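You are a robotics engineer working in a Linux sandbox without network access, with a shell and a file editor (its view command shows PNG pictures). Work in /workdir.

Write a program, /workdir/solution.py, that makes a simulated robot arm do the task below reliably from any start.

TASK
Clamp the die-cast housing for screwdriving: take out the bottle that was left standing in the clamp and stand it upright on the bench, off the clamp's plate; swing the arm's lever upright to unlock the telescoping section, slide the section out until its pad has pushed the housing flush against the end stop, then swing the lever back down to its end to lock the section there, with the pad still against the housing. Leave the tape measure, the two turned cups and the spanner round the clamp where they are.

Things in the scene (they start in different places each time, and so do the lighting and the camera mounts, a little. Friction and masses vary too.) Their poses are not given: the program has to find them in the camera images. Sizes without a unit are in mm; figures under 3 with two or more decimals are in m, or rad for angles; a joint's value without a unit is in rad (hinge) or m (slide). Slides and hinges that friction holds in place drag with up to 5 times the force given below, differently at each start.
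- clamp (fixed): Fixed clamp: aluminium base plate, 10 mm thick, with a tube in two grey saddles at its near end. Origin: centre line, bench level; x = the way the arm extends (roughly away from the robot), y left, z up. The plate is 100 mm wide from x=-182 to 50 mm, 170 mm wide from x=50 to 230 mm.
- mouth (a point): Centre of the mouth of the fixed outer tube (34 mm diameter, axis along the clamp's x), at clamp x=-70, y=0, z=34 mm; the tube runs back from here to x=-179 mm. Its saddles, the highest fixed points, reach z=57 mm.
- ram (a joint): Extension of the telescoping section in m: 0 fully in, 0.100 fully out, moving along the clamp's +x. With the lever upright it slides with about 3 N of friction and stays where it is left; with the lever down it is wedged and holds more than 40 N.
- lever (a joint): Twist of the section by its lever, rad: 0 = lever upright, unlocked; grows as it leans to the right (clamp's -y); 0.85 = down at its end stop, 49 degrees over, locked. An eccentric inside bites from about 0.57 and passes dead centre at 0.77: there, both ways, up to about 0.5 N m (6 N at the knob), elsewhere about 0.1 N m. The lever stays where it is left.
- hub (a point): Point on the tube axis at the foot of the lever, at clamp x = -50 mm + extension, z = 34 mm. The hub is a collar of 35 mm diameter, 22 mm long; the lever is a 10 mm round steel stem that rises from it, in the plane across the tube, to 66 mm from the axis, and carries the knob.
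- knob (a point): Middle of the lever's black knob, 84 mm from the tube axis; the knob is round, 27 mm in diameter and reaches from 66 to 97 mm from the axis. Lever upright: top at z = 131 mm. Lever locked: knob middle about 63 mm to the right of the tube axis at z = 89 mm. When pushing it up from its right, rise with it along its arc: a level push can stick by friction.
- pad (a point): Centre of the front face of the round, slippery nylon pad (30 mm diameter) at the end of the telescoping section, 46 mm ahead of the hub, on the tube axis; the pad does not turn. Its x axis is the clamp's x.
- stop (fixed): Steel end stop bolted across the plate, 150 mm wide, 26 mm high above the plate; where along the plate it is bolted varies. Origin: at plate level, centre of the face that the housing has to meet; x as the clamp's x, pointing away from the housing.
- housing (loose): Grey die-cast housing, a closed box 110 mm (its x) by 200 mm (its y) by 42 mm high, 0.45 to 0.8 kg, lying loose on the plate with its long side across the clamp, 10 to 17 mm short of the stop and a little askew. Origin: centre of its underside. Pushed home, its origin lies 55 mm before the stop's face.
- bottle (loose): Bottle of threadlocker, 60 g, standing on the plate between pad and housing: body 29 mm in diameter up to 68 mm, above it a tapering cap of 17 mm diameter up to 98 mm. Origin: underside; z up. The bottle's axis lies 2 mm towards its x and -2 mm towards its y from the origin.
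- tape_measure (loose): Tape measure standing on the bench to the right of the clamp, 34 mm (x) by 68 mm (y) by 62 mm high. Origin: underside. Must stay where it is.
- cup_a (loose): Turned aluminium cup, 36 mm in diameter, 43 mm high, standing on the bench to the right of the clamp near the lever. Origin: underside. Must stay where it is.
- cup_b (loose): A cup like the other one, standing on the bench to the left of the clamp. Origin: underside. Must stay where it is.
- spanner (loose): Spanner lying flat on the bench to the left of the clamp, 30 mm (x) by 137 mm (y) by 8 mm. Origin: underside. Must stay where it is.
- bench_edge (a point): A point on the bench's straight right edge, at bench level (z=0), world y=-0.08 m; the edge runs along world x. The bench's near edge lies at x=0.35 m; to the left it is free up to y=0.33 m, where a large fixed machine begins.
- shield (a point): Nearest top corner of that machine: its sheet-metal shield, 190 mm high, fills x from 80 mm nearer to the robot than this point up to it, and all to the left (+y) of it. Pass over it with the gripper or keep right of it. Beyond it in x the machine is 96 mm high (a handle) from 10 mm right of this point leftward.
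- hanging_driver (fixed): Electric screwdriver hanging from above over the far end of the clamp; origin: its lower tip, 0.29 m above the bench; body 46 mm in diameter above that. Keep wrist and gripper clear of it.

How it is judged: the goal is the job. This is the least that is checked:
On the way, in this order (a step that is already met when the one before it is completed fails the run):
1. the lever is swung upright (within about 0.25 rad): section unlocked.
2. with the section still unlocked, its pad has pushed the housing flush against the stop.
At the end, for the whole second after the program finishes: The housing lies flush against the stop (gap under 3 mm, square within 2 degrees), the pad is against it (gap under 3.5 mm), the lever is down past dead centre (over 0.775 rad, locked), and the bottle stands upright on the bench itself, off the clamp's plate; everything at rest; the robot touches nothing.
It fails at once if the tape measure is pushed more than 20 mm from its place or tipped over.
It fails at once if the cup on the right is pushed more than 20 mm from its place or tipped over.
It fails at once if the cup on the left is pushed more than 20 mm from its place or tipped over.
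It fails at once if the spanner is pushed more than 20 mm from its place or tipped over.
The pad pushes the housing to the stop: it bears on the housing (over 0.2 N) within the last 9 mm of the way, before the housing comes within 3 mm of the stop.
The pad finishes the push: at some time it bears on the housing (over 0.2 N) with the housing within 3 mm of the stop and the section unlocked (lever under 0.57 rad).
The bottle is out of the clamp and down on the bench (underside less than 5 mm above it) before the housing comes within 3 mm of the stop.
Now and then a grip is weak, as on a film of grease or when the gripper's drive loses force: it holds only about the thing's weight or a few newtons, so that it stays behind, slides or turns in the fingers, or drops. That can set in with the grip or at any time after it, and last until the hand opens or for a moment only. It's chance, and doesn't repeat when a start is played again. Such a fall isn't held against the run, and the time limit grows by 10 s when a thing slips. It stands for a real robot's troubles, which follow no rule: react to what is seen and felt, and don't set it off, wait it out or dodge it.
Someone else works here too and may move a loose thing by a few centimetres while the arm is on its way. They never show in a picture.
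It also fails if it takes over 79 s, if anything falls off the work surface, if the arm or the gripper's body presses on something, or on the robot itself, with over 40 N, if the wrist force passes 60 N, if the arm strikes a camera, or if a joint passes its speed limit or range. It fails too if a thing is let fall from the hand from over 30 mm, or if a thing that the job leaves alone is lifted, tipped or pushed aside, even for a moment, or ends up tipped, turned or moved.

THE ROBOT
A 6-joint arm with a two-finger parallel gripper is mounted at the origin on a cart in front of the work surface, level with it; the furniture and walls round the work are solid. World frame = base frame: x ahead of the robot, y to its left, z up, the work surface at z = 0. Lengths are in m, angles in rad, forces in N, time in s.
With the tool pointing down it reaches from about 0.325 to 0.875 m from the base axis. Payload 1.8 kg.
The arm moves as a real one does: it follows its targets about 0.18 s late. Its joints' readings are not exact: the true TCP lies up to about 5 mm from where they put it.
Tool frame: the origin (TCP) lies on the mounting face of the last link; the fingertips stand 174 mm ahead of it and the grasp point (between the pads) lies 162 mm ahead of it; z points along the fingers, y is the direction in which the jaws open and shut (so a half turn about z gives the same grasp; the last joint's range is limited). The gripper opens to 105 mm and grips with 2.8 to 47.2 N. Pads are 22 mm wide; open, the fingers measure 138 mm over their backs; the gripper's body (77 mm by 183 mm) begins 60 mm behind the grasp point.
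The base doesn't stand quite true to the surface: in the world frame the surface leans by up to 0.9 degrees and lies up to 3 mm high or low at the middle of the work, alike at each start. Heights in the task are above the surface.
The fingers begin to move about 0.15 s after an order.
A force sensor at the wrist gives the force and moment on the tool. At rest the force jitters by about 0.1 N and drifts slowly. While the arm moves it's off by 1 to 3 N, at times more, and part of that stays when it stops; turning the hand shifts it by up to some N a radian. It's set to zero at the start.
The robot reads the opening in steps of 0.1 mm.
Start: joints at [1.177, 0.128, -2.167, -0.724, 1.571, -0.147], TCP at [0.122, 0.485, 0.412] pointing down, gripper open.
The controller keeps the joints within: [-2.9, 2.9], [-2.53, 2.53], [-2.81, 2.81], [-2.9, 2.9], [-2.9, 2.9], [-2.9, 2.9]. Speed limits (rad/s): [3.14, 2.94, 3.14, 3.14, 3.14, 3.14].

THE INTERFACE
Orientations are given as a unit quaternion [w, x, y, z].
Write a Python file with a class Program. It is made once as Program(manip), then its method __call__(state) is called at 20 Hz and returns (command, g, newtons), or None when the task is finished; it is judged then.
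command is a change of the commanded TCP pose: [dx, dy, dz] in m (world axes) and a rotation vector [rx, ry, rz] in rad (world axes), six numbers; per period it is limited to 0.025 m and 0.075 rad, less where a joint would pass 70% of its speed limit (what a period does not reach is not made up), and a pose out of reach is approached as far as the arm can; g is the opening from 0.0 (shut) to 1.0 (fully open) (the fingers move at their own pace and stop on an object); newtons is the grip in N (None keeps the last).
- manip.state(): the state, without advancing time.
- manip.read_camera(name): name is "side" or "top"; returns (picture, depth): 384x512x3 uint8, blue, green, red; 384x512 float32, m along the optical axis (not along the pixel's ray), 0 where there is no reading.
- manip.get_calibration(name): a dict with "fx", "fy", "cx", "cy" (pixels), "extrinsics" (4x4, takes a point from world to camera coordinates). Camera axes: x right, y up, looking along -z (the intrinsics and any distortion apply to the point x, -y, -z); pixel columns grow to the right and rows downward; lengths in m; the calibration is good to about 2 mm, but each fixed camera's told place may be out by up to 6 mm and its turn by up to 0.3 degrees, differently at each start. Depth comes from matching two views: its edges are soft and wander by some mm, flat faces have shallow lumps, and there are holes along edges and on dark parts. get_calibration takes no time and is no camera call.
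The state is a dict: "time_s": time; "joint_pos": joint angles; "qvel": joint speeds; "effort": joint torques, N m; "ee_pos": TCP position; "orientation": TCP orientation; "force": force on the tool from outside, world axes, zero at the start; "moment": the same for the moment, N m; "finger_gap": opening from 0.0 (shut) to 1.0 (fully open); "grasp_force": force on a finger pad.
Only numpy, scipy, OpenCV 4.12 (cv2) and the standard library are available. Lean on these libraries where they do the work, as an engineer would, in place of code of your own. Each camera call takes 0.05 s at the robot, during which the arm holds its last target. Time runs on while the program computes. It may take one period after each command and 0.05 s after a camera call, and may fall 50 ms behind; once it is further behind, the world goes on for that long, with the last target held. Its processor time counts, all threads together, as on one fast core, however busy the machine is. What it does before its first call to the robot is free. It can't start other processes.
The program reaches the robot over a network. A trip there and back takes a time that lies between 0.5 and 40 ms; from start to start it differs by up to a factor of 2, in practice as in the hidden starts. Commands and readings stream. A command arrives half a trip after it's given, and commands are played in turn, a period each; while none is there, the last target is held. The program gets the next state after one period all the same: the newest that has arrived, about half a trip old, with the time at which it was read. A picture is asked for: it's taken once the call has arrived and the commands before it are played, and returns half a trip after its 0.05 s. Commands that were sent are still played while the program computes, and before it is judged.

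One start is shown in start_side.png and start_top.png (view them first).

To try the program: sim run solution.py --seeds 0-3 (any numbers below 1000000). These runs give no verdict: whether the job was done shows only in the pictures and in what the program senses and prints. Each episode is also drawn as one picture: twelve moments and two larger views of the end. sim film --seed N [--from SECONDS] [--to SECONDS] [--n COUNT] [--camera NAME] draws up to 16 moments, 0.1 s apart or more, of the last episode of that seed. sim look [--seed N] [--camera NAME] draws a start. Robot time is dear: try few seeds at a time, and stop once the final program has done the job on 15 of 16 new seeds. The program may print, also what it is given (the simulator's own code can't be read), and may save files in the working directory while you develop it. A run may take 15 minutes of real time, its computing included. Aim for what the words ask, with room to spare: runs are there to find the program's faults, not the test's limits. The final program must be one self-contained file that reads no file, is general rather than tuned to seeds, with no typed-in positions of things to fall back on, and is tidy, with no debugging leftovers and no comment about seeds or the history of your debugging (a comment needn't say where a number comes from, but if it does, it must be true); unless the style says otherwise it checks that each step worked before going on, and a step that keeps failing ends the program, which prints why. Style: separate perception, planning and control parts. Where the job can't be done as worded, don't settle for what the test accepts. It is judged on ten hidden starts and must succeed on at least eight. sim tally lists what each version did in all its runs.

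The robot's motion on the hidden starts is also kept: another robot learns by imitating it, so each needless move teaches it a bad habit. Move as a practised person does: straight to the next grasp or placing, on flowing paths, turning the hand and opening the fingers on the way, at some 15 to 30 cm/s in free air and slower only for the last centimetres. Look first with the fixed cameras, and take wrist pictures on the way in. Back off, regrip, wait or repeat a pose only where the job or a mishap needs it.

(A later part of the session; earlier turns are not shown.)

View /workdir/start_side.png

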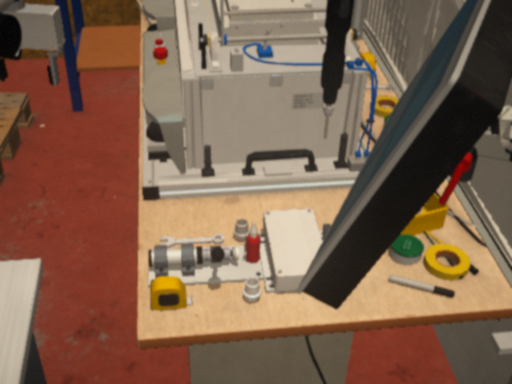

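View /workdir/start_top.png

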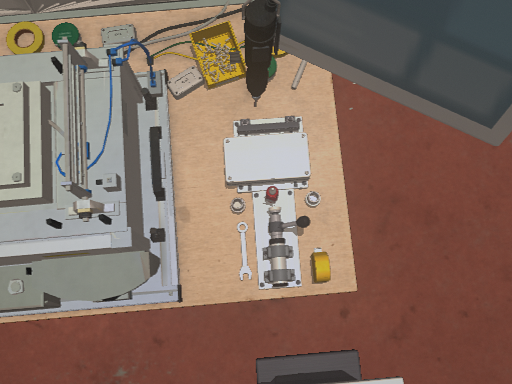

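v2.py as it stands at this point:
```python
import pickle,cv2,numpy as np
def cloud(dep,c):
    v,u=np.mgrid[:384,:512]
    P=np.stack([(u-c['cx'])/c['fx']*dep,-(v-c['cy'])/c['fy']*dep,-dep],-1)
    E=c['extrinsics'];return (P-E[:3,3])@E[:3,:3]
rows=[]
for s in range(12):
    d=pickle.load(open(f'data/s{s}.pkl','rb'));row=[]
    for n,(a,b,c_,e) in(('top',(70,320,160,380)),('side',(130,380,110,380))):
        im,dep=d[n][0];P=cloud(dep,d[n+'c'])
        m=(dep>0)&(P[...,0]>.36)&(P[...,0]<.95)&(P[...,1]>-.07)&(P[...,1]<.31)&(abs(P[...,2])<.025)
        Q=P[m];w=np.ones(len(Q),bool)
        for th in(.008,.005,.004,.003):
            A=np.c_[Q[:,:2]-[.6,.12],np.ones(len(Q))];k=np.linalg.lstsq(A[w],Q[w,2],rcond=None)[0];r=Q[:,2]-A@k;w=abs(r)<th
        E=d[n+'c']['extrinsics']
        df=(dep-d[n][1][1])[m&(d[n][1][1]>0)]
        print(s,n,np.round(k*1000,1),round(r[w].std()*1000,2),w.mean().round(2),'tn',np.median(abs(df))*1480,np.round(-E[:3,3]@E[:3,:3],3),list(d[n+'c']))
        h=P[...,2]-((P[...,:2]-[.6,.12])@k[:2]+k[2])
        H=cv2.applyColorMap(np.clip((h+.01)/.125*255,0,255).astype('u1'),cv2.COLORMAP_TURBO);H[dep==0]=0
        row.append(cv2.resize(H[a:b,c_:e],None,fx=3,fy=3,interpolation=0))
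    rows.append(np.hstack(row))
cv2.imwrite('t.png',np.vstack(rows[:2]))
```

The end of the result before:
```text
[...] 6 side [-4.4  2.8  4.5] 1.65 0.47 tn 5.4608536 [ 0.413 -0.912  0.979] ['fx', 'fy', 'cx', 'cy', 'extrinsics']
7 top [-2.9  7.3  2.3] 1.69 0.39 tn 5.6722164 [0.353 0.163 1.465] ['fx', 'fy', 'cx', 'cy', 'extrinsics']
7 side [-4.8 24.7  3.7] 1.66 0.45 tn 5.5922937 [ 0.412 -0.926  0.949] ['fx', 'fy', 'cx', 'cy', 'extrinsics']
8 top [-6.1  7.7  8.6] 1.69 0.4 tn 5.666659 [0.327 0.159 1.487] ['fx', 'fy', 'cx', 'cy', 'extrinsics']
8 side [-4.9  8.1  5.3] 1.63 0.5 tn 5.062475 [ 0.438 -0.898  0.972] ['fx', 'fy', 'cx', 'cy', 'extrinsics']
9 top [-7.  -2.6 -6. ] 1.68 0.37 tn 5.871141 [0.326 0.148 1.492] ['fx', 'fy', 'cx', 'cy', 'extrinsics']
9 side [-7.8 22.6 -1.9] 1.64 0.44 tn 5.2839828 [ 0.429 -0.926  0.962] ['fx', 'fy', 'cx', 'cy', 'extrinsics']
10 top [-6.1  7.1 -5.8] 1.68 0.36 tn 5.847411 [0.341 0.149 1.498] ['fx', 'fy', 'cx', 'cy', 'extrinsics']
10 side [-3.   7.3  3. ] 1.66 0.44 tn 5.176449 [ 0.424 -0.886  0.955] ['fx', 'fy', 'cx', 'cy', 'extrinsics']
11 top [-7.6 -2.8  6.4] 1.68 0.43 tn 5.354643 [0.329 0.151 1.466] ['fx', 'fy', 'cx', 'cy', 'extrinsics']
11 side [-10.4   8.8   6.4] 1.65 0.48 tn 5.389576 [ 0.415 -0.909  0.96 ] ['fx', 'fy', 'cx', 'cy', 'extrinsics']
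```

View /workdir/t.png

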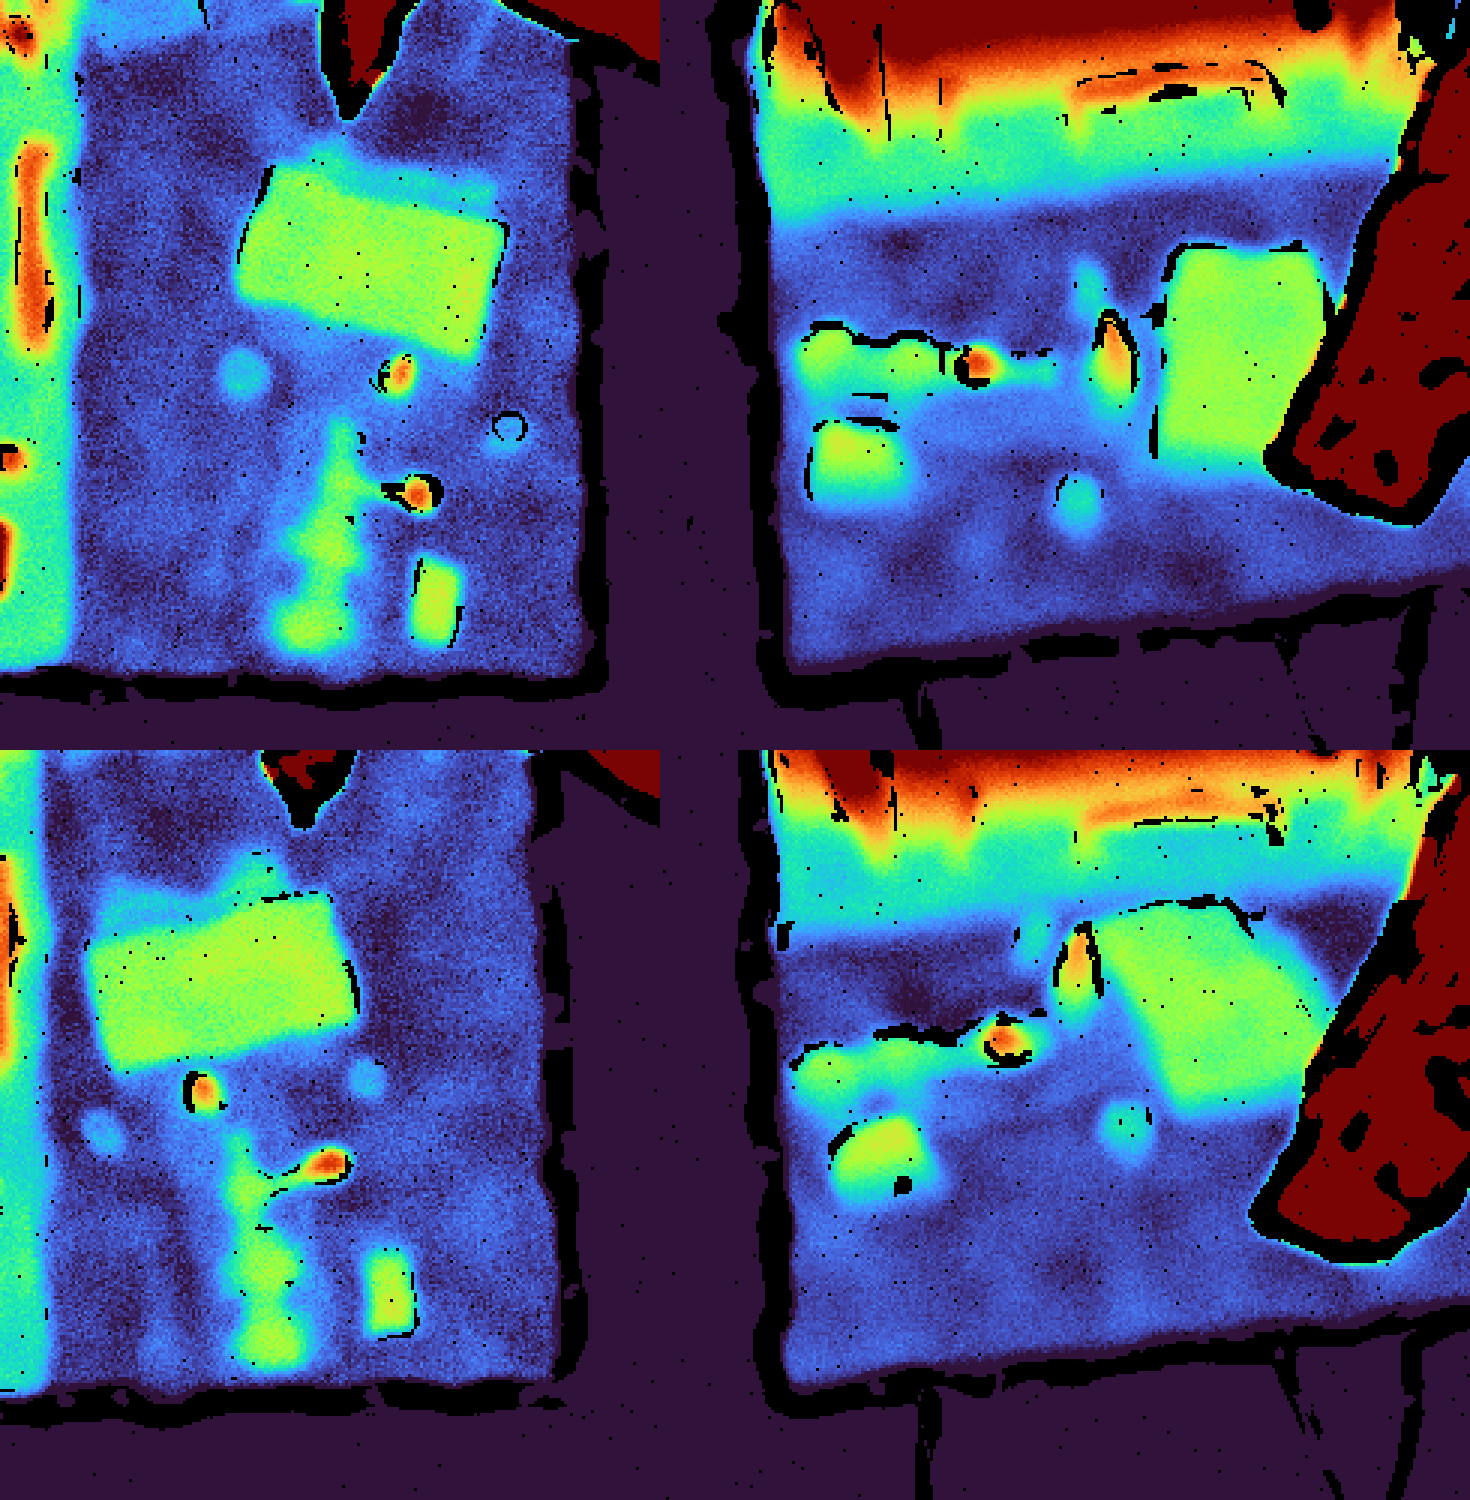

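```bash
cd /workdir; cat > v3.py <<'E'
import pickle,cv2,numpy as np
def proj(P,c):
    E=c['extrinsics'];Q=P@E[:3,:3].T+E[:3,3]
    return (c['cx']+c['fx']*Q[...,0]/-Q[...,2]).astype('f4'),(c['cy']+c['fy']*Q[...,1]/Q[...,2]).astype('f4')
def samp(im,P,c): return cv2.remap(im,*proj(P,c),cv2.INTER_CUBIC)
O=[];R=[]
for s in range(12):
    d=pickle.load(open(f'data/s{s}.pkl','rb'));o=[]
    for n in('top','side'):
        im=d[n][0][0].astype('f4');c=d[n+'c'];t=np.arange(-.025,.025,.0005)
        for a,b,nn in(((.35,-.06,0),(.35,.30,0),(1,0,0)),((.37,-.08,0),(.70,-.08,0),(0,1,0))):
            p=np.linspace(a,b,40);S=samp(im,p[:,None]+t[:,None]*np.array(nn),c)[...,1]
            g=np.gradient(cv2.GaussianBlur(S,(15,1),2),axis=1);e=t[g.argmax(1)]*1000
            k=np.arange(40)/39;w=abs(e-np.median(e))<4;f=np.polyfit(k[w],e[w],1);o+=[f[1],f[0],(e-np.polyval(f,k))[w].std()]
    print(s,np.round(o,1));R.append(o)
    if s in(1,2):
        X,Y=np.meshgrid(np.arange(.85,.33,-.0005),np.arange(.35,-.1,-.0005),indexing='ij')
        O.append(samp(d['top'][0][0],np.stack([X,Y,X*0+.01],-1),d['topc']))
np.set_printoptions(suppress=True,linewidth=200);print(np.mean(R,0).round(1),np.std(R,0).round(1),sep='\n')
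cv2.imwrite('t.png',np.hstack(O))
from v2 import cloud
for s in range(4):
  d=pickle.load(open(f'data/s{s}.pkl','rb'))
  for n in('top','side'):
    P=cloud(d[n][0][1],d[n+'c'])[d[n][0][1]>0];m=(P[:,2]>.2)&(P[:,0]>.4)&(P[:,0]<.85)
    for lo,hi in((-.4,-.2),(-.2,-.1),(-.1,0),(.05,.28)):
        Q=P[m&(P[:,1]>lo)&(P[:,1]<hi)]
        if len(Q):print('obs',s,n,lo,hi,np.percentile(Q,[2,50],axis=0).round(3).tolist())
E
python3 v3.py | grep -v extrins
```

View /workdir/t.png

```text
0 [ 2.9  1.3  0.4  0.6 -0.9  0.4 -3.1 -0.3  0.2  1.7 -2.9  0.2]
1 [-3.8  0.2  0.4  8.   0.4  0.4  2.5  0.6  0.3 -4.9 -2.9  0.3]
2 [ 5.1  0.4  0.4  1.7 -0.1  0.4  3.4 -1.2  0.3  6.   0.1  0.3]
3 [ 0.1 -0.4  0.3 -6.2  0.8  0.4  3.5  0.7  0.3 -4.5 -2.3  0.3]
4 [-6.4  1.7  0.4  2.9 -1.2  0.3 -3.2 -0.9  0.3 -3.1 -1.6  0.2]
5 [-1.4  1.1  0.4  0.8 -0.8  0.4 -3.6 -0.8  0.3  1.9 -0.9  0.3]
6 [ 1.8 -1.4  0.3 -3.1  0.8  0.3  5.   0.8  0.3  4.2 -1.4  0.3]
7 [ 3.6 -1.2  0.4  0.   1.1  0.5 -3.6 -1.   0.2  1.7 -1.   0.3]
8 [-1.2  0.6  0.4 -2.1 -0.3  0.4  0.4  0.6  0.3 -8.2 -2.7  0.3]
9 [ 7.   1.1  0.3  2.2 -0.3  0.5 -5.5 -1.7  0.4  2.7 -1.1  0.2]
10 [-0.1  0.5  0.3  3.7 -0.4  0.4 -2.8 -0.6  0.3  9.1 -1.9  0.3]
11 [-7.7 -0.3  0.4 -0.8  0.7  0.5  1.  -1.8  0.4  3.2  0.4  0.3]
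[-0.   0.3  0.4  0.7 -0.   0.4 -0.5 -0.5  0.3  0.8 -1.5  0.3]
[4.2 0.9 0.  3.4 0.7 0.1 3.4 0.9 0.  4.8 1.  0. ]
obs 0 top -0.4 -0.2 [[0.611, -0.297, 0.345], [0.689, -0.23, 0.46]]
obs 0 top -0.2 -0.1 [[0.681, -0.198, 0.356], [0.754, -0.154, 0.492]]
obs 0 top -0.1 0 [[0.742, -0.098, 0.353], [0.795, -0.055, 0.454]]
obs 0 top 0.05 0.28 [[0.705, 0.053, 0.373], [0.722, 0.113, 0.64]]
obs 0 side -0.4 -0.2 [[0.609, -0.396, 0.36], [0.69, -0.355, 0.577]]
obs 0 side -0.2 -0.1 [[0.683, -0.199, 0.334], [0.765, -0.158, 0.51]]
obs 0 side -0.1 0 [[0.729, -0.099, 0.34], [0.803, -0.066, 0.48]]
obs 0 side 0.05 0.28 [[0.706, 0.089, 0.345], [0.717, 0.103, 0.471]]
obs 1 top -0.4 -0.2 [[0.597, -0.304, 0.349], [0.675, -0.237, 0.472]]
obs 1 top -0.2 -0.1 [[0.667, -0.199, 0.357], [0.734, -0.155, 0.48]]
obs 1 top -0.1 0 [[0.72, -0.098, 0.346], [0.776, -0.056, 0.441]]
obs 1 top 0.05 0.28 [[0.696, 0.052, 0.327], [0.714, 0.118, 0.588]]
obs 1 side -0.4 -0.2 [[0.613, -0.396, 0.357], [0.697, -0.357, 0.585]]
obs 1 side -0.2 -0.1 [[0.696, -0.198, 0.352], [0.771, -0.157, 0.533]]
obs 1 side -0.1 0 [[0.74, -0.097, 0.301], [0.811, -0.066, 0.5]]
obs 1 side 0.05 0.28 [[0.717, 0.087, 0.257], [0.726, 0.104, 0.459]]
obs 2 top -0.4 -0.2 [[0.609, -0.307, 0.359], [0.689, -0.241, 0.48]]
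obs 2 top -0.2 -0.1 [[0.681, -0.198, 0.359], [0.747, -0.155, 0.486]]
obs 2 top -0.1 0 [[0.735, -0.098, 0.354], [0.789, -0.056, 0.45]]
obs 2 top 0.05 0.28 [[0.707, 0.052, 0.337], [0.724, 0.113, 0.62]]
obs 2 side -0.4 -0.2 [[0.617, -0.391, 0.361], [0.7, -0.35, 0.598]]
obs 2 side -0.2 -0.1 [[0.677, -0.199, 0.339], [0.787, -0.169, 0.57]]
obs 2 side -0.1 0 [[0.701, -0.099, 0.237], [0.802, -0.064, 0.477]]
obs 2 side 0.05 0.28 [[0.706, 0.092, 0.355], [0.721, 0.108, 0.516]]
obs 3 top -0.4 -0.2 [[0.607, -0.314, 0.337], [0.689, -0.239, 0.47]]
obs 3 top -0.2 -0.1 [[0.68, -0.198, 0.351], [0.75, -0.156, 0.484]]
obs 3 top -0.1 0 [[0.738, -0.098, 0.345], [0.793, -0.055, 0.441]]
obs 3 top 0.05 0.28 [[0.703, 0.052, 0.296], [0.718, 0.113, 0.609]]
obs 3 side -0.4 -0.2 [[0.613, -0.393, 0.362], [0.696, -0.354, 0.586]]
obs 3 side -0.2 -0.1 [[0.693, -0.199, 0.379], [0.778, -0.159, 0.546]]
obs 3 side -0.1 0 [[0.745, -0.099, 0.364], [0.805, -0.064, 0.477]]
obs 3 side 0.05 0.28 [[0.713, 0.092, 0.32], [0.724, 0.107, 0.458]]
```

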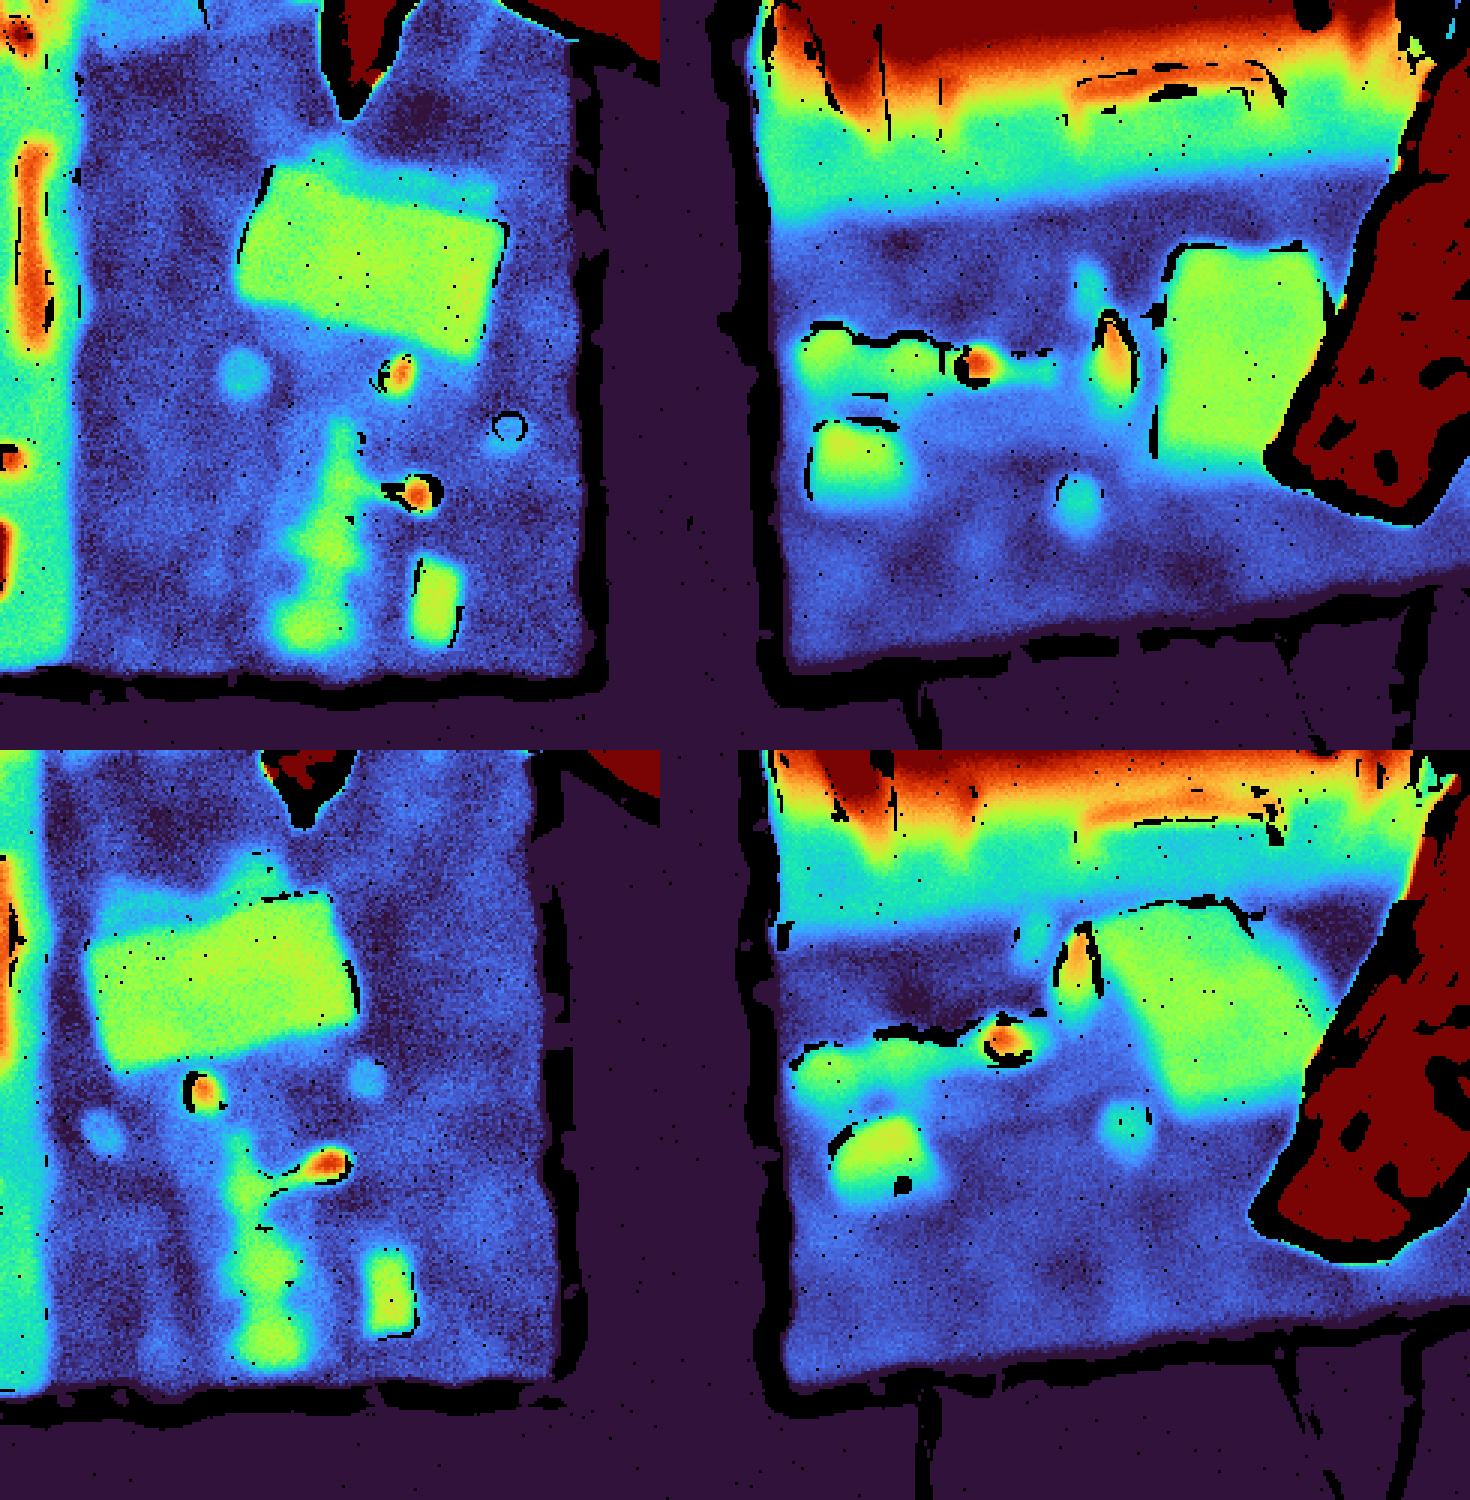

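```bash
cd /workdir; sed -i '/^from v2/,$d' v3.py; python3 v3.py >/dev/null
```

View /workdir/t.png

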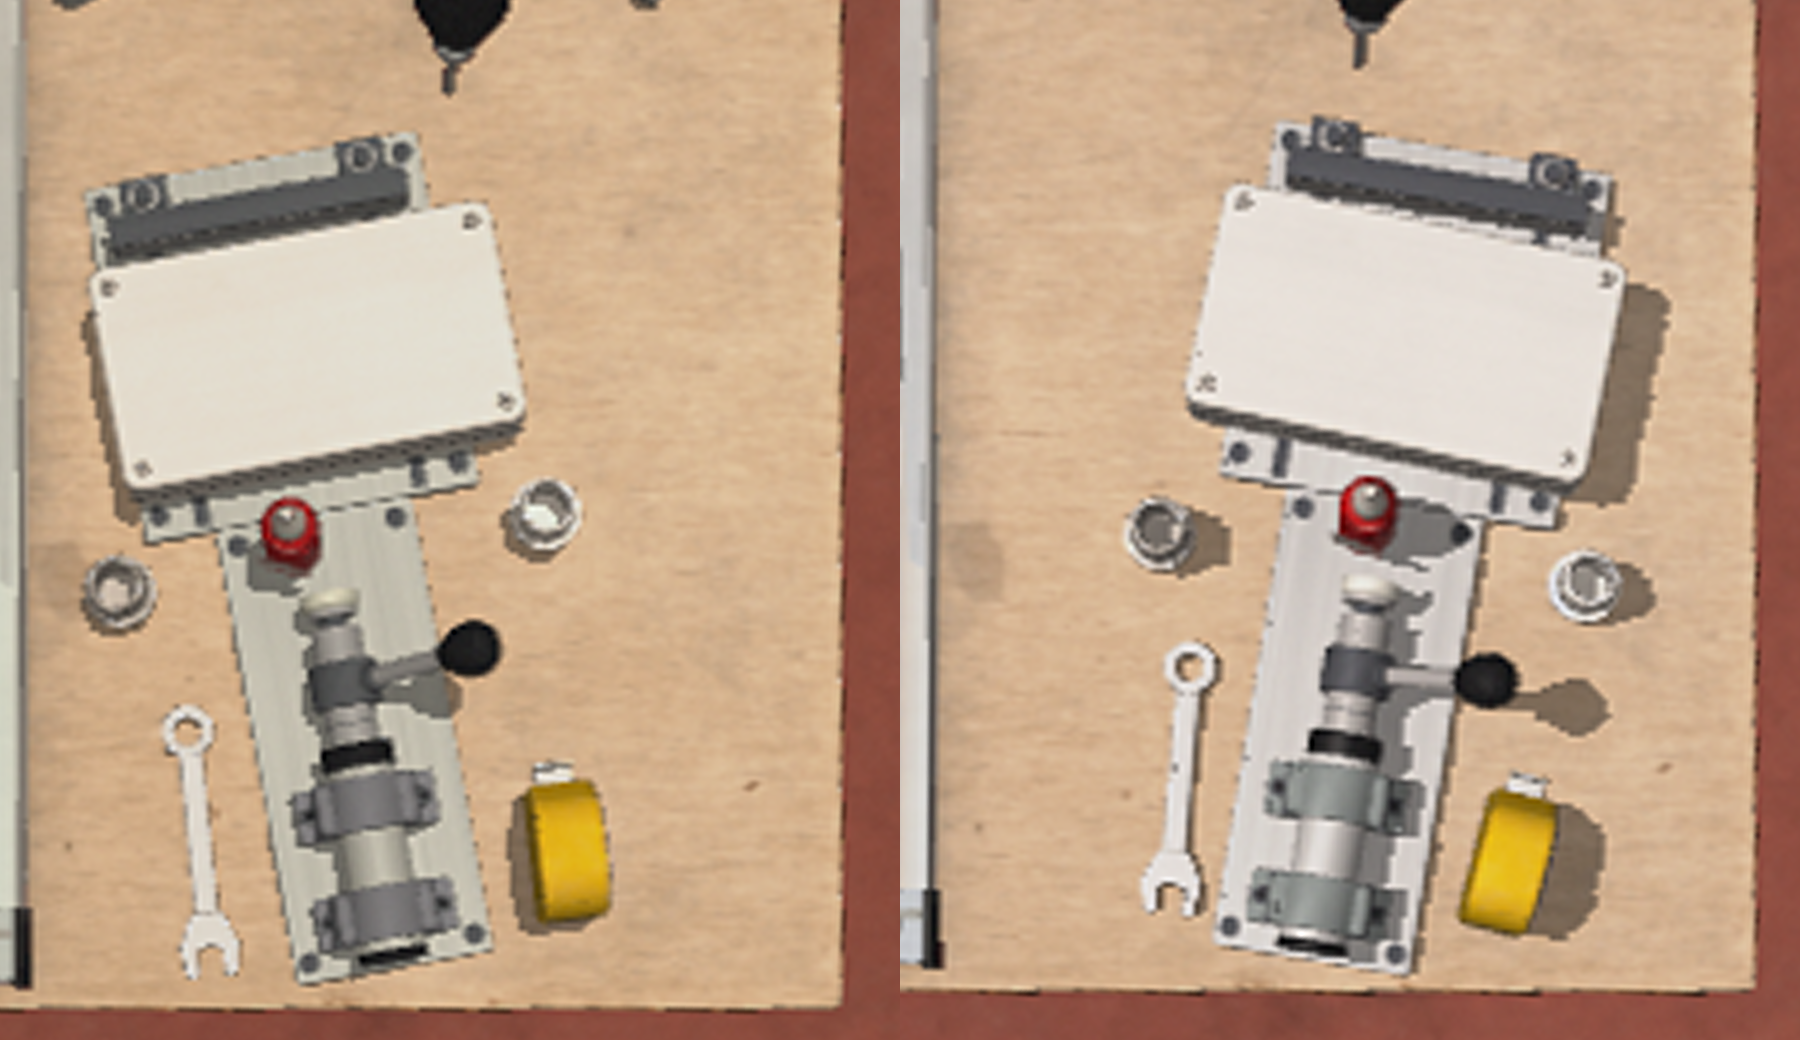

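```bash
cd /workdir; mkdir -p src; cat > src/a.py <<'E'
"""Clamp the die-cast housing: clear the bottle, unlock the lever, push the housing home, lock.

Perception finds things in the two fixed cameras, planning turns them into paths for the grasp
point, control moves the hand by position and by feel, and Job strings the checked steps together.
Units are m, rad, N and s.
"""
from dataclasses import dataclass

import cv2
import numpy as np
from scipy import ndimage
from scipy.interpolate import BSpline
from scipy.optimize import least_squares
from scipy.spatial.transform import Rotation

# The robot
PERIOD = 0.05
GRASP_AHEAD = 0.162         # grasp point ahead of the TCP
TIP_AHEAD = 0.012           # fingertips ahead of the grasp point
BODY_BEHIND = 0.060         # gripper body behind the grasp point
BODY_RADIUS = 0.100
FINGER_THICKNESS = 0.017
FULL_GAP = 0.105

# The bench
BENCH_NEAR, BENCH_RIGHT, BENCH_LEFT = 0.35, -0.08, 0.33
BENCH_FAR = 0.83            # end of the part that is searched
MACHINE_HEIGHT = 0.096

# The clamp, in its own frame
PLATE_TOP = 0.010
PLATE_PARTS = ((-0.182, 0.050, 0.050), (0.050, 0.230, 0.085))   # x from, x to, half width
AXIS_HEIGHT = 0.034
SADDLE_TOP = 0.057
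MOUTH_X = -0.070
HUB_RADIUS = 0.0175
HUB_RANGE = (-0.050, 0.050)
PAD_AHEAD = 0.046
LEVER_LENGTH = 0.084
LEVER_END = 0.85
DEAD_CENTRE = 0.775
KNOB_RADIUS = 0.0135
STOP_TOP = 0.036
STOP_THICKNESS = 0.016      # measured in the top camera's pictures

# The loose things
HOUSING_LENGTH, HOUSING_WIDTH, HOUSING_TOP = 0.110, 0.200, 0.052
BOTTLE_RADIUS, BOTTLE_BODY, BOTTLE_HEIGHT = 0.0145, 0.068, 0.098
SPANNER_HEIGHT, CUP_HEIGHT, TAPE_HEIGHT = 0.008, 0.043, 0.062

UP = np.array([0.0, 0.0, 1.0])


class StepFailed(Exception):
    """A step cannot be done; the message says why."""


@dataclass
class Clamp:
    """The clamp's frame on the bench, and the geometry of its lever."""
    x: float
    y: float
    yaw: float

    @property
    def axes(self):
        """Rows: the clamp's x, y and z in world axes."""
        c, s = np.cos(self.yaw), np.sin(self.yaw)
        return np.array([[c, s, 0.0], [-s, c, 0.0], UP])

    def world(self, x, y, z):
        return np.stack(np.broadcast_arrays(x, y, z), -1) @ self.axes + (self.x, self.y, 0.0)

    def local(self, points):
        return (points - np.array([self.x, self.y, 0.0])) @ self.axes.T

    def knob(self, hub_x, angle):
        return self.world(hub_x, -LEVER_LENGTH * np.sin(angle),
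                          AXIS_HEIGHT + LEVER_LENGTH * np.cos(angle))

    def lever_axes(self, angle):
        """Rows: along the tube, along the knob's arc towards locked, outward along the stem."""
        c, s = np.cos(angle), np.sin(angle)
        return np.array([[1.0, 0.0, 0.0], [0.0, -c, -s], [0.0, -s, c]]) @ self.axes

    def lever_state(self, knob):
        """Hub x and lever angle that put the knob nearest to a point."""
        x, y, z = self.local(knob)
        return x, np.arctan2(-y, z - AXIS_HEIGHT)


class Grid:
    """A raster over the bench and its surroundings: rows along world x, columns along world y."""

    def __init__(self, cell):
        self.cell = cell
        self.corner = np.array([BENCH_NEAR - 0.02, BENCH_RIGHT - 0.02])
        self.x, self.y = np.mgrid[self.corner[0]:BENCH_FAR:cell,
                                  self.corner[1]:BENCH_LEFT + 0.14:cell]

    def points(self, z):
        return np.stack(np.broadcast_arrays(self.x, self.y, z), -1)

    def index(self, points):
        cells = np.rint((points[..., :2] - self.corner) / self.cell).astype(np.int32)
        return tuple(np.moveaxis(np.clip(cells, 0, np.array(self.x.shape) - 1), -1, 0))

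    def on_bench(self, margin):
        return ((self.x > BENCH_NEAR + margin) & (self.y > BENCH_RIGHT + margin)
                & (self.y < BENCH_LEFT - margin))


# ------------------------------------------------------------------------------------------------
# Perception
# ------------------------------------------------------------------------------------------------

def brightness(picture):
    return picture.max(axis=2).astype(np.float32)


def blueness(picture):
    """Blue over the other colours: about 1 on bare metal, less on wood, in light or shade."""
    blue, green, red = cv2.split(picture.astype(np.float32) + 4.0)
    return 2.0 * blue / (green + red)


def on_plate(local, margin=0.0):
    x, y = local[..., 0], np.abs(local[..., 1])
    return np.any([(x > x0 - margin) & (x < x1 + margin) & (y < half + margin)
                   for x0, x1, half in PLATE_PARTS], axis=0)


class Camera:
    """A fixed camera: pictures, and the mapping between world points and pixels."""

    def __init__(self, manip, name):
        self.manip, self.name = manip, name
        calibration = manip.get_calibration(name)
        extrinsics = np.asarray(calibration["extrinsics"])
        self.focal = np.array([calibration["fx"], calibration["fy"]])
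        self.centre = np.array([calibration["cx"], calibration["cy"]])
        self.rotation = np.diag([1.0, -1.0, -1.0]) @ extrinsics[:3, :3]
        self.position = -extrinsics[:3, 3] @ extrinsics[:3, :3]

    def read(self):
        return self.manip.read_camera(self.name)

    def project(self, points):
        seen = (points - self.position) @ self.rotation.T
        return self.centre + self.focal * seen[..., :2] / seen[..., 2:]

    def rays(self, pixels):
        flat = (np.asarray(pixels) - self.centre) / self.focal
        return flat @ self.rotation[:2] + self.rotation[2]

    def at_height(self, pixels, z):
        rays = self.rays(pixels)
        return self.position + rays * (z - self.position[2]) / rays[..., 2:]

    def cloud(self, depth):
        rows, columns = np.nonzero(depth)
        return self.position + self.rays(np.c_[columns, rows]) * depth[rows, columns, None]

    def sample(self, image, points):
        """The image's values at a 2-D array of world points."""
        return cv2.remap(image, self.project(points).astype(np.float32), None, cv2.INTER_LINEAR,
                         borderMode=cv2.BORDER_REPLICATE)

    def edge(self, image, points, direction, reach):
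        """Moves each point along a direction to where the image rises most steeply."""
        steps = np.arange(-reach, reach, 0.0004)
        lines = points[:, None] + steps[:, None] * direction
        rise = ndimage.gaussian_filter1d(self.sample(image, lines), 3.0, axis=1, order=1)
        return lines[np.arange(len(points)), rise.argmax(axis=1)]

    def register(self, picture):
        """Corrects the told camera pose so that the bench's two edges lie where they really are."""
        green = picture[..., 1].astype(np.float32)
        along = np.linspace(0.02, 0.37, 40)[:, None]
        corner, (ahead, left, _) = np.array([BENCH_NEAR, BENCH_RIGHT, 0.0]), np.eye(3)
        near = self.project(self.edge(green, corner + along * left, ahead, 0.02))
        right = self.project(self.edge(green, corner + along * ahead, left, 0.025))
        told_rotation, told_position = self.rotation, self.position

        def apply(change):
            self.position = told_position + 0.0035 * change[:3]
            self.rotation = Rotation.from_rotvec(0.003 * change[3:]).as_matrix() @ told_rotation
            misfit = np.r_[self.at_height(near, 0.0)[:, 0] - BENCH_NEAR,
                           self.at_height(right, 0.0)[:, 1] - BENCH_RIGHT]
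            return np.r_[misfit / 0.0015, change]

        apply(least_squares(apply, np.zeros(6), loss="soft_l1").x)


class Perception:
    """Finds things. Depth is coarse, so exact places come from colour edges at known heights."""

    def __init__(self, manip):
        self.top, self.side = Camera(manip, "top"), Camera(manip, "side")
        self.grid = Grid(0.002)

    def find_clamp(self, picture):
        """Matches the plate's outline over the whole bench, then fits its edges."""
        blue, grid = blueness(picture), Grid(0.004)
        view = self.top.sample(blue, grid.points(PLATE_TOP))
        wood = np.percentile(view[grid.on_bench(0.01)], 30)
        metal = (np.clip((view - wood) / 0.15, 0, 1) * grid.on_bench(0.0)).astype(np.float32)
        reach = 64
        metal = np.pad(metal, reach)
        around = np.moveaxis(np.mgrid[-reach:reach + 1, -reach:reach + 1, 0:1][..., 0], 0, -1)
        matches = []
        for yaw in np.radians(np.arange(-30, 31, 2)):
            local = Clamp(0.0, 0.0, yaw).local(around * grid.cell)
            plate = on_plate(local)
            rim = on_plate(local, 0.012) & ~plate & (np.abs(local[..., 0] - 0.135) > 0.075)
            pattern = (plate / plate.sum() - rim / rim.sum()).astype(np.float32)
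            _, score, _, (j, i) = cv2.minMaxLoc(cv2.matchTemplate(metal, pattern, cv2.TM_CCORR))
            matches.append((score, grid.x[i, j], grid.y[i, j], yaw))
        score, *pose = max(matches)
        if score < 0.5:
            raise StepFailed("the clamp is not to be seen")
        for reach in (0.009, 0.005):
            pose = self._fit_plate(blue, pose, reach)
        return Clamp(*pose)

    def _fit_plate(self, blue, pose, reach):
        (back, waist, narrow), (_, front, wide) = PLATE_PARTS
        clamp, edges = Clamp(*pose), []
        for side in (-1, 1):
            for x, y, axis, inward in (
                    (np.linspace(back + 0.005, waist - 0.01, 40), narrow, 1, -side),
                    (np.linspace(front - 0.015, front - 0.004, 4), wide, 1, -side),
                    (back, np.linspace(0.025, narrow - 0.004, 5), 0, 1),
                    (waist, np.linspace(narrow + 0.006, wide - 0.004, 5), 0, 1),
                    (front, np.linspace(0.002, 0.035, 10), 0, -1)):
                points = self.top.edge(blue, clamp.world(x, side * y, PLATE_TOP),
                                       inward * clamp.axes[axis], reach)
                edges.append((points, axis, side * y if axis else x))

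        def misfit(trial):
            return np.concatenate([Clamp(*trial).local(points)[:, axis] - value
                                   for points, axis, value in edges]) / 0.0015

        return least_squares(misfit, pose, loss="soft_l1").x

    def find_stop(self, picture, clamp):
        """Clamp x of the end stop's face, from the back edge of its dark bar."""
        bright = brightness(picture)
        xs, ys = np.arange(0.150, 0.235, 0.001), np.linspace(-0.035, 0.035, 20)
        profile = self.top.sample(bright, clamp.world(xs[:, None], ys, STOP_TOP)).mean(axis=1)
        bar = xs[ndimage.uniform_filter1d(profile, 14).argmin()]
        back = self.top.edge(bright, clamp.world(bar + 0.01, ys, STOP_TOP), clamp.axes[0], 0.012)
        return np.median(clamp.local(back)[:, 0]) - STOP_THICKNESS

    def housing_fit(self, picture, clamp, stop_x):
        """Gap and angle between the housing's far edge and the stop; None if the edge is hidden."""
        line = clamp.world(stop_x - 0.004, np.linspace(-0.068, 0.068, 50), HOUSING_TOP)
        x, y, _ = clamp.local(self.top.edge(brightness(picture), line, -clamp.axes[0], 0.012)).T
        fit = least_squares(lambda p: (stop_x - p[0] - p[1] * y - x) / 0.001,
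                            [stop_x - np.median(x), 0.0], loss="cauchy")
        return tuple(fit.x) if np.mean(np.abs(fit.fun) < 1.5) > 0.6 else None

    @staticmethod
    def find_lever(camera, picture, clamp):
        """Hub x and lever angle: where, of all places the knob can take, a black disc is seen."""
        hub_x, angle = np.mgrid[HUB_RANGE[0] - 0.006:HUB_RANGE[1] + 0.006:0.001, -0.15:1.0:0.012]
        view = camera.sample(brightness(picture), clamp.knob(hub_x, angle))
        disc = cv2.getStructuringElement(cv2.MORPH_ELLIPSE, (25, 25)).astype(np.float32)
        disc /= disc.sum()
        black = cv2.filter2D(view, -1, disc).min()
        if black > 0.6 * np.median(view):
            raise StepFailed("the lever's knob is not to be seen")
        score = cv2.filter2D(np.clip(view, black, black + 40), -1, disc)
        best = score < score.min() + 1.0
        return hub_x[best].mean(), angle[best].mean()

    @staticmethod
    def bottle_outline(camera, picture):
        """Convex outline, in pixels, of the bottle's red body; None if it is not to be seen."""
        corners = np.array([[BENCH_NEAR, BENCH_RIGHT, 0], [BENCH_FAR, BENCH_RIGHT, 0],
                            [BENCH_FAR, BENCH_LEFT + 0.06, 0], [BENCH_NEAR, BENCH_LEFT + 0.06, 0]])
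        bench = np.zeros(picture.shape[:2], np.uint8)
        cv2.fillConvexPoly(bench, camera.project(corners + (0.008, 0.008, 0)).astype(np.int32), 1)
        blue, green, red = cv2.split(picture.astype(np.float32))
        redness = (red - np.maximum(green, blue) - np.abs(green - blue)) / (red + 20.0) * bench
        peak = cv2.blur(redness, (3, 3)).max()
        if peak < 0.2:
            return None
        mask = (redness > 0.5 * peak).astype(np.uint8)
        _, labels, stats, _ = cv2.connectedComponentsWithStats(cv2.dilate(mask, np.ones((5, 5))))
        mask[labels != 1 + stats[1:, cv2.CC_STAT_AREA].argmax()] = 0
        outline = cv2.convexHull(cv2.findNonZero(mask))[:, 0].astype(np.float32)
        return outline if cv2.contourArea(outline) > 20 else None

    @staticmethod
    def _standing_outline(camera, foot):
        turn = np.linspace(0, 2 * np.pi, 24, endpoint=False)
        ring = foot + BOTTLE_RADIUS * np.c_[np.cos(turn), np.sin(turn), 0 * turn]
        pixels = camera.project(np.r_[ring, ring + BOTTLE_BODY * UP])
        return cv2.convexHull(pixels.astype(np.float32))[:, 0]

    def find_bottle(self, camera, picture, floor):
        """Foot of the bottle if it is seen whole and upright on a floor this high, else None."""
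        def shape(outline):
            m = cv2.moments(outline)
            spread = np.sqrt(np.array([m["mu20"], m["mu02"]]) / m["m00"])
            return np.array([m["m10"], m["m01"]]) / m["m00"], spread

        outline = self.bottle_outline(camera, picture)
        if outline is None:
            return None
        middle, spread = shape(outline)
        foot = camera.at_height(middle, floor + BOTTLE_BODY / 2) - BOTTLE_BODY / 2 * UP
        _, expected = shape(self._standing_outline(camera, foot))
        return foot if np.all(np.abs(spread - expected) < 1.0) else None

    def bottle_sag(self, picture, foot):
        """How far below its expected place the side camera sees the bottle's foot, or None."""
        outline = self.bottle_outline(self.side, picture)
        if outline is None:
            return None
        rows_per_metre = (self.side.project(foot - 0.01 * UP) - self.side.project(foot))[1] / 0.01
        lowest = self._standing_outline(self.side, foot)[:, 1].max()
        return (outline[:, 1].max() + 0.5 - lowest) / rows_per_metre

    def height_map(self, picture, depth, clamp, hub_x, stop_x, bottle):
        """Heights of everything but the bottle, on self.grid."""
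        grid = self.grid
        heights = np.zeros(grid.x.shape, np.float32)

        def add(where, height):
            heights[where] = np.maximum(heights[where], height)

        local = clamp.local(grid.points(0.0))
        x, y = local[..., 0], local[..., 1]
        housing = (x > stop_x - HOUSING_LENGTH - 0.02) & (np.abs(y) < HOUSING_WIDTH / 2 + 0.015)
        add(on_plate(local), PLATE_TOP)
        add(housing, HOUSING_TOP)
        add(on_plate(local) & (x < MOUTH_X) & (np.abs(y) < 0.037), SADDLE_TOP)
        add(on_plate(local) & (x < hub_x + PAD_AHEAD) & (np.abs(y) < HUB_RADIUS),
            AXIS_HEIGHT + HUB_RADIUS)
        _, knob_y, knob_z = clamp.local(clamp.knob(hub_x, LEVER_END))
        add(np.hypot(x - hub_x, y - np.clip(y, knob_y, 0)) < KNOB_RADIUS, knob_z + KNOB_RADIUS)

        add(grid.y > BENCH_LEFT, MACHINE_HEIGHT)
        cloud = self.top.cloud(depth)
        shield = cloud[(cloud[:, 0] > BENCH_NEAR) & (cloud[:, 1] > BENCH_LEFT)
                       & (cloud[:, 2] > MACHINE_HEIGHT + 0.03)]
        np.maximum.at(heights, grid.index(shield), shield[:, 2])

        view = self.top.sample(blueness(picture), grid.points(0.015))
        bare = grid.on_bench(0.006) & ~on_plate(local, 0.005) & ~housing
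        foreign = (bare & (np.abs(view - np.median(view[bare])) > 0.11)).astype(np.uint8)
        foreign = cv2.morphologyEx(foreign, cv2.MORPH_CLOSE, np.ones((3, 3)))
        for seen in (clamp.knob(hub_x, LEVER_END), bottle + BOTTLE_BODY / 2 * UP):
            px, py, _ = self.top.at_height(self.top.project(seen), 0.015)
            foreign[np.hypot(grid.x - px, grid.y - py) < 0.021] = 0
        for outline in cv2.findContours(foreign, cv2.RETR_EXTERNAL, cv2.CHAIN_APPROX_SIMPLE)[0]:
            width, length = np.sort(cv2.minAreaRect(outline)[1]) * grid.cell
            if width < 0.008:
                continue
            area = cv2.contourArea(outline) * grid.cell ** 2
            slender = length > 0.06 and area < 0.02 * length
            height = SPANNER_HEIGHT if slender else CUP_HEIGHT if length < 0.055 else TAPE_HEIGHT
            if not slender:
                outline = cv2.convexHull(outline)
            add(cv2.drawContours(np.zeros_like(foreign), [outline], 0, 1, cv2.FILLED) > 0, height)
        return heights

E
cat > off.py <<'E'
import pickle,time,sys
exec(open('src/a.py').read())
np.set_printoptions(suppress=True,precision=1,linewidth=200)
class M:
    def __init__(s,d):s.d=d
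    def get_calibration(s,n):return s.d[n+'c']
O=[]
for s in range(12):
    d=pickle.load(open(f'data/s{s}.pkl','rb'));p=Perception(M(d));t=time.process_time()
    T,D=d['top'][0];S=d['side'][0][0]
    p.top.register(T);p.side.register(S);c=p.find_clamp(T);st=p.find_stop(T,c)
    l=p.find_lever(p.top,T,c);l2=p.find_lever(p.side,S,c)
    b=p.find_bottle(p.top,T,.01);b2=p.find_bottle(p.side,S,.01)
    H=p.height_map(T,D,c,l[0],st,b)
    ys=np.linspace(-.045,.045,20);f=c.local(p.top.edge(brightness(T),c.world(st,ys,.01),-c.axes[0],.008))[:,0]
    print(s,np.r_[c.x,c.y,np.degrees(c.yaw)/1e3]*1e3,'stop',np.r_[st,np.median(f)-st]*1e3,'lev',np.r_[l,l2]*1e3,'b',c.local(b)[:2]*1e3,None if b2 is None else (b2-b)[:2]*1e3,round(p.bottle_sag(S,b)*1e3,1),round(time.process_time()-t,2))
    g=Grid(.001);v=p.top.sample(T,g.points(.01));h=H[p.grid.index(g.points(0))]
    col=cv2.applyColorMap(np.clip(h/.11*255,0,255).astype('u1'),cv2.COLORMAP_TURBO);e=h>cv2.erode(h,np.ones((3,3)));v[e]=col[e]
    O.append(v[::-1,::-1])
cv2.imwrite('t.png',np.vstack([np.hstack(O[i:i+3]) for i in (0,3,6,9)]))
E
python3 off.py
```

View /workdir/t.png

```text
0 [550.8 111.1 -11.2] stop [198.    0.4] lev [-51.5 858.3 -46.5 849.4] b [ 39.7 -25.9] None -3.4 0.33
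1 [547.7 176.8  10.2] stop [191.8  -2.4] lev [-39.8 826.2 -40.  840. ] b [36.5 12.6] None -8.6 0.27
2 [544.2 113.9  -9.4] stop [195.6   0.2] lev [-38.9 888.3 -38.1 874. ] b [38.   7.9] None -3.4 0.29
3 [540.9 108.3   1.9] stop [189.6  -0.8] lev [-40.2 811.9 -42.6 928.9] b [38.1  4.2] None -3.7 0.35
4 [555.1 134.1  -9.7] stop [194.6   0.6] lev [-35.3 820.3 -33.2 828. ] b [36.9 12.6] None -6.7 0.24
Traceback (most recent call last):
  File "/workdir/off.py", line 14, in <module>
    H=p.height_map(T,D,c,l[0],st,b)
  File "<string>", line 355, in height_map
TypeError: unsupported operand type(s) for +: 'NoneType' and 'float'
```

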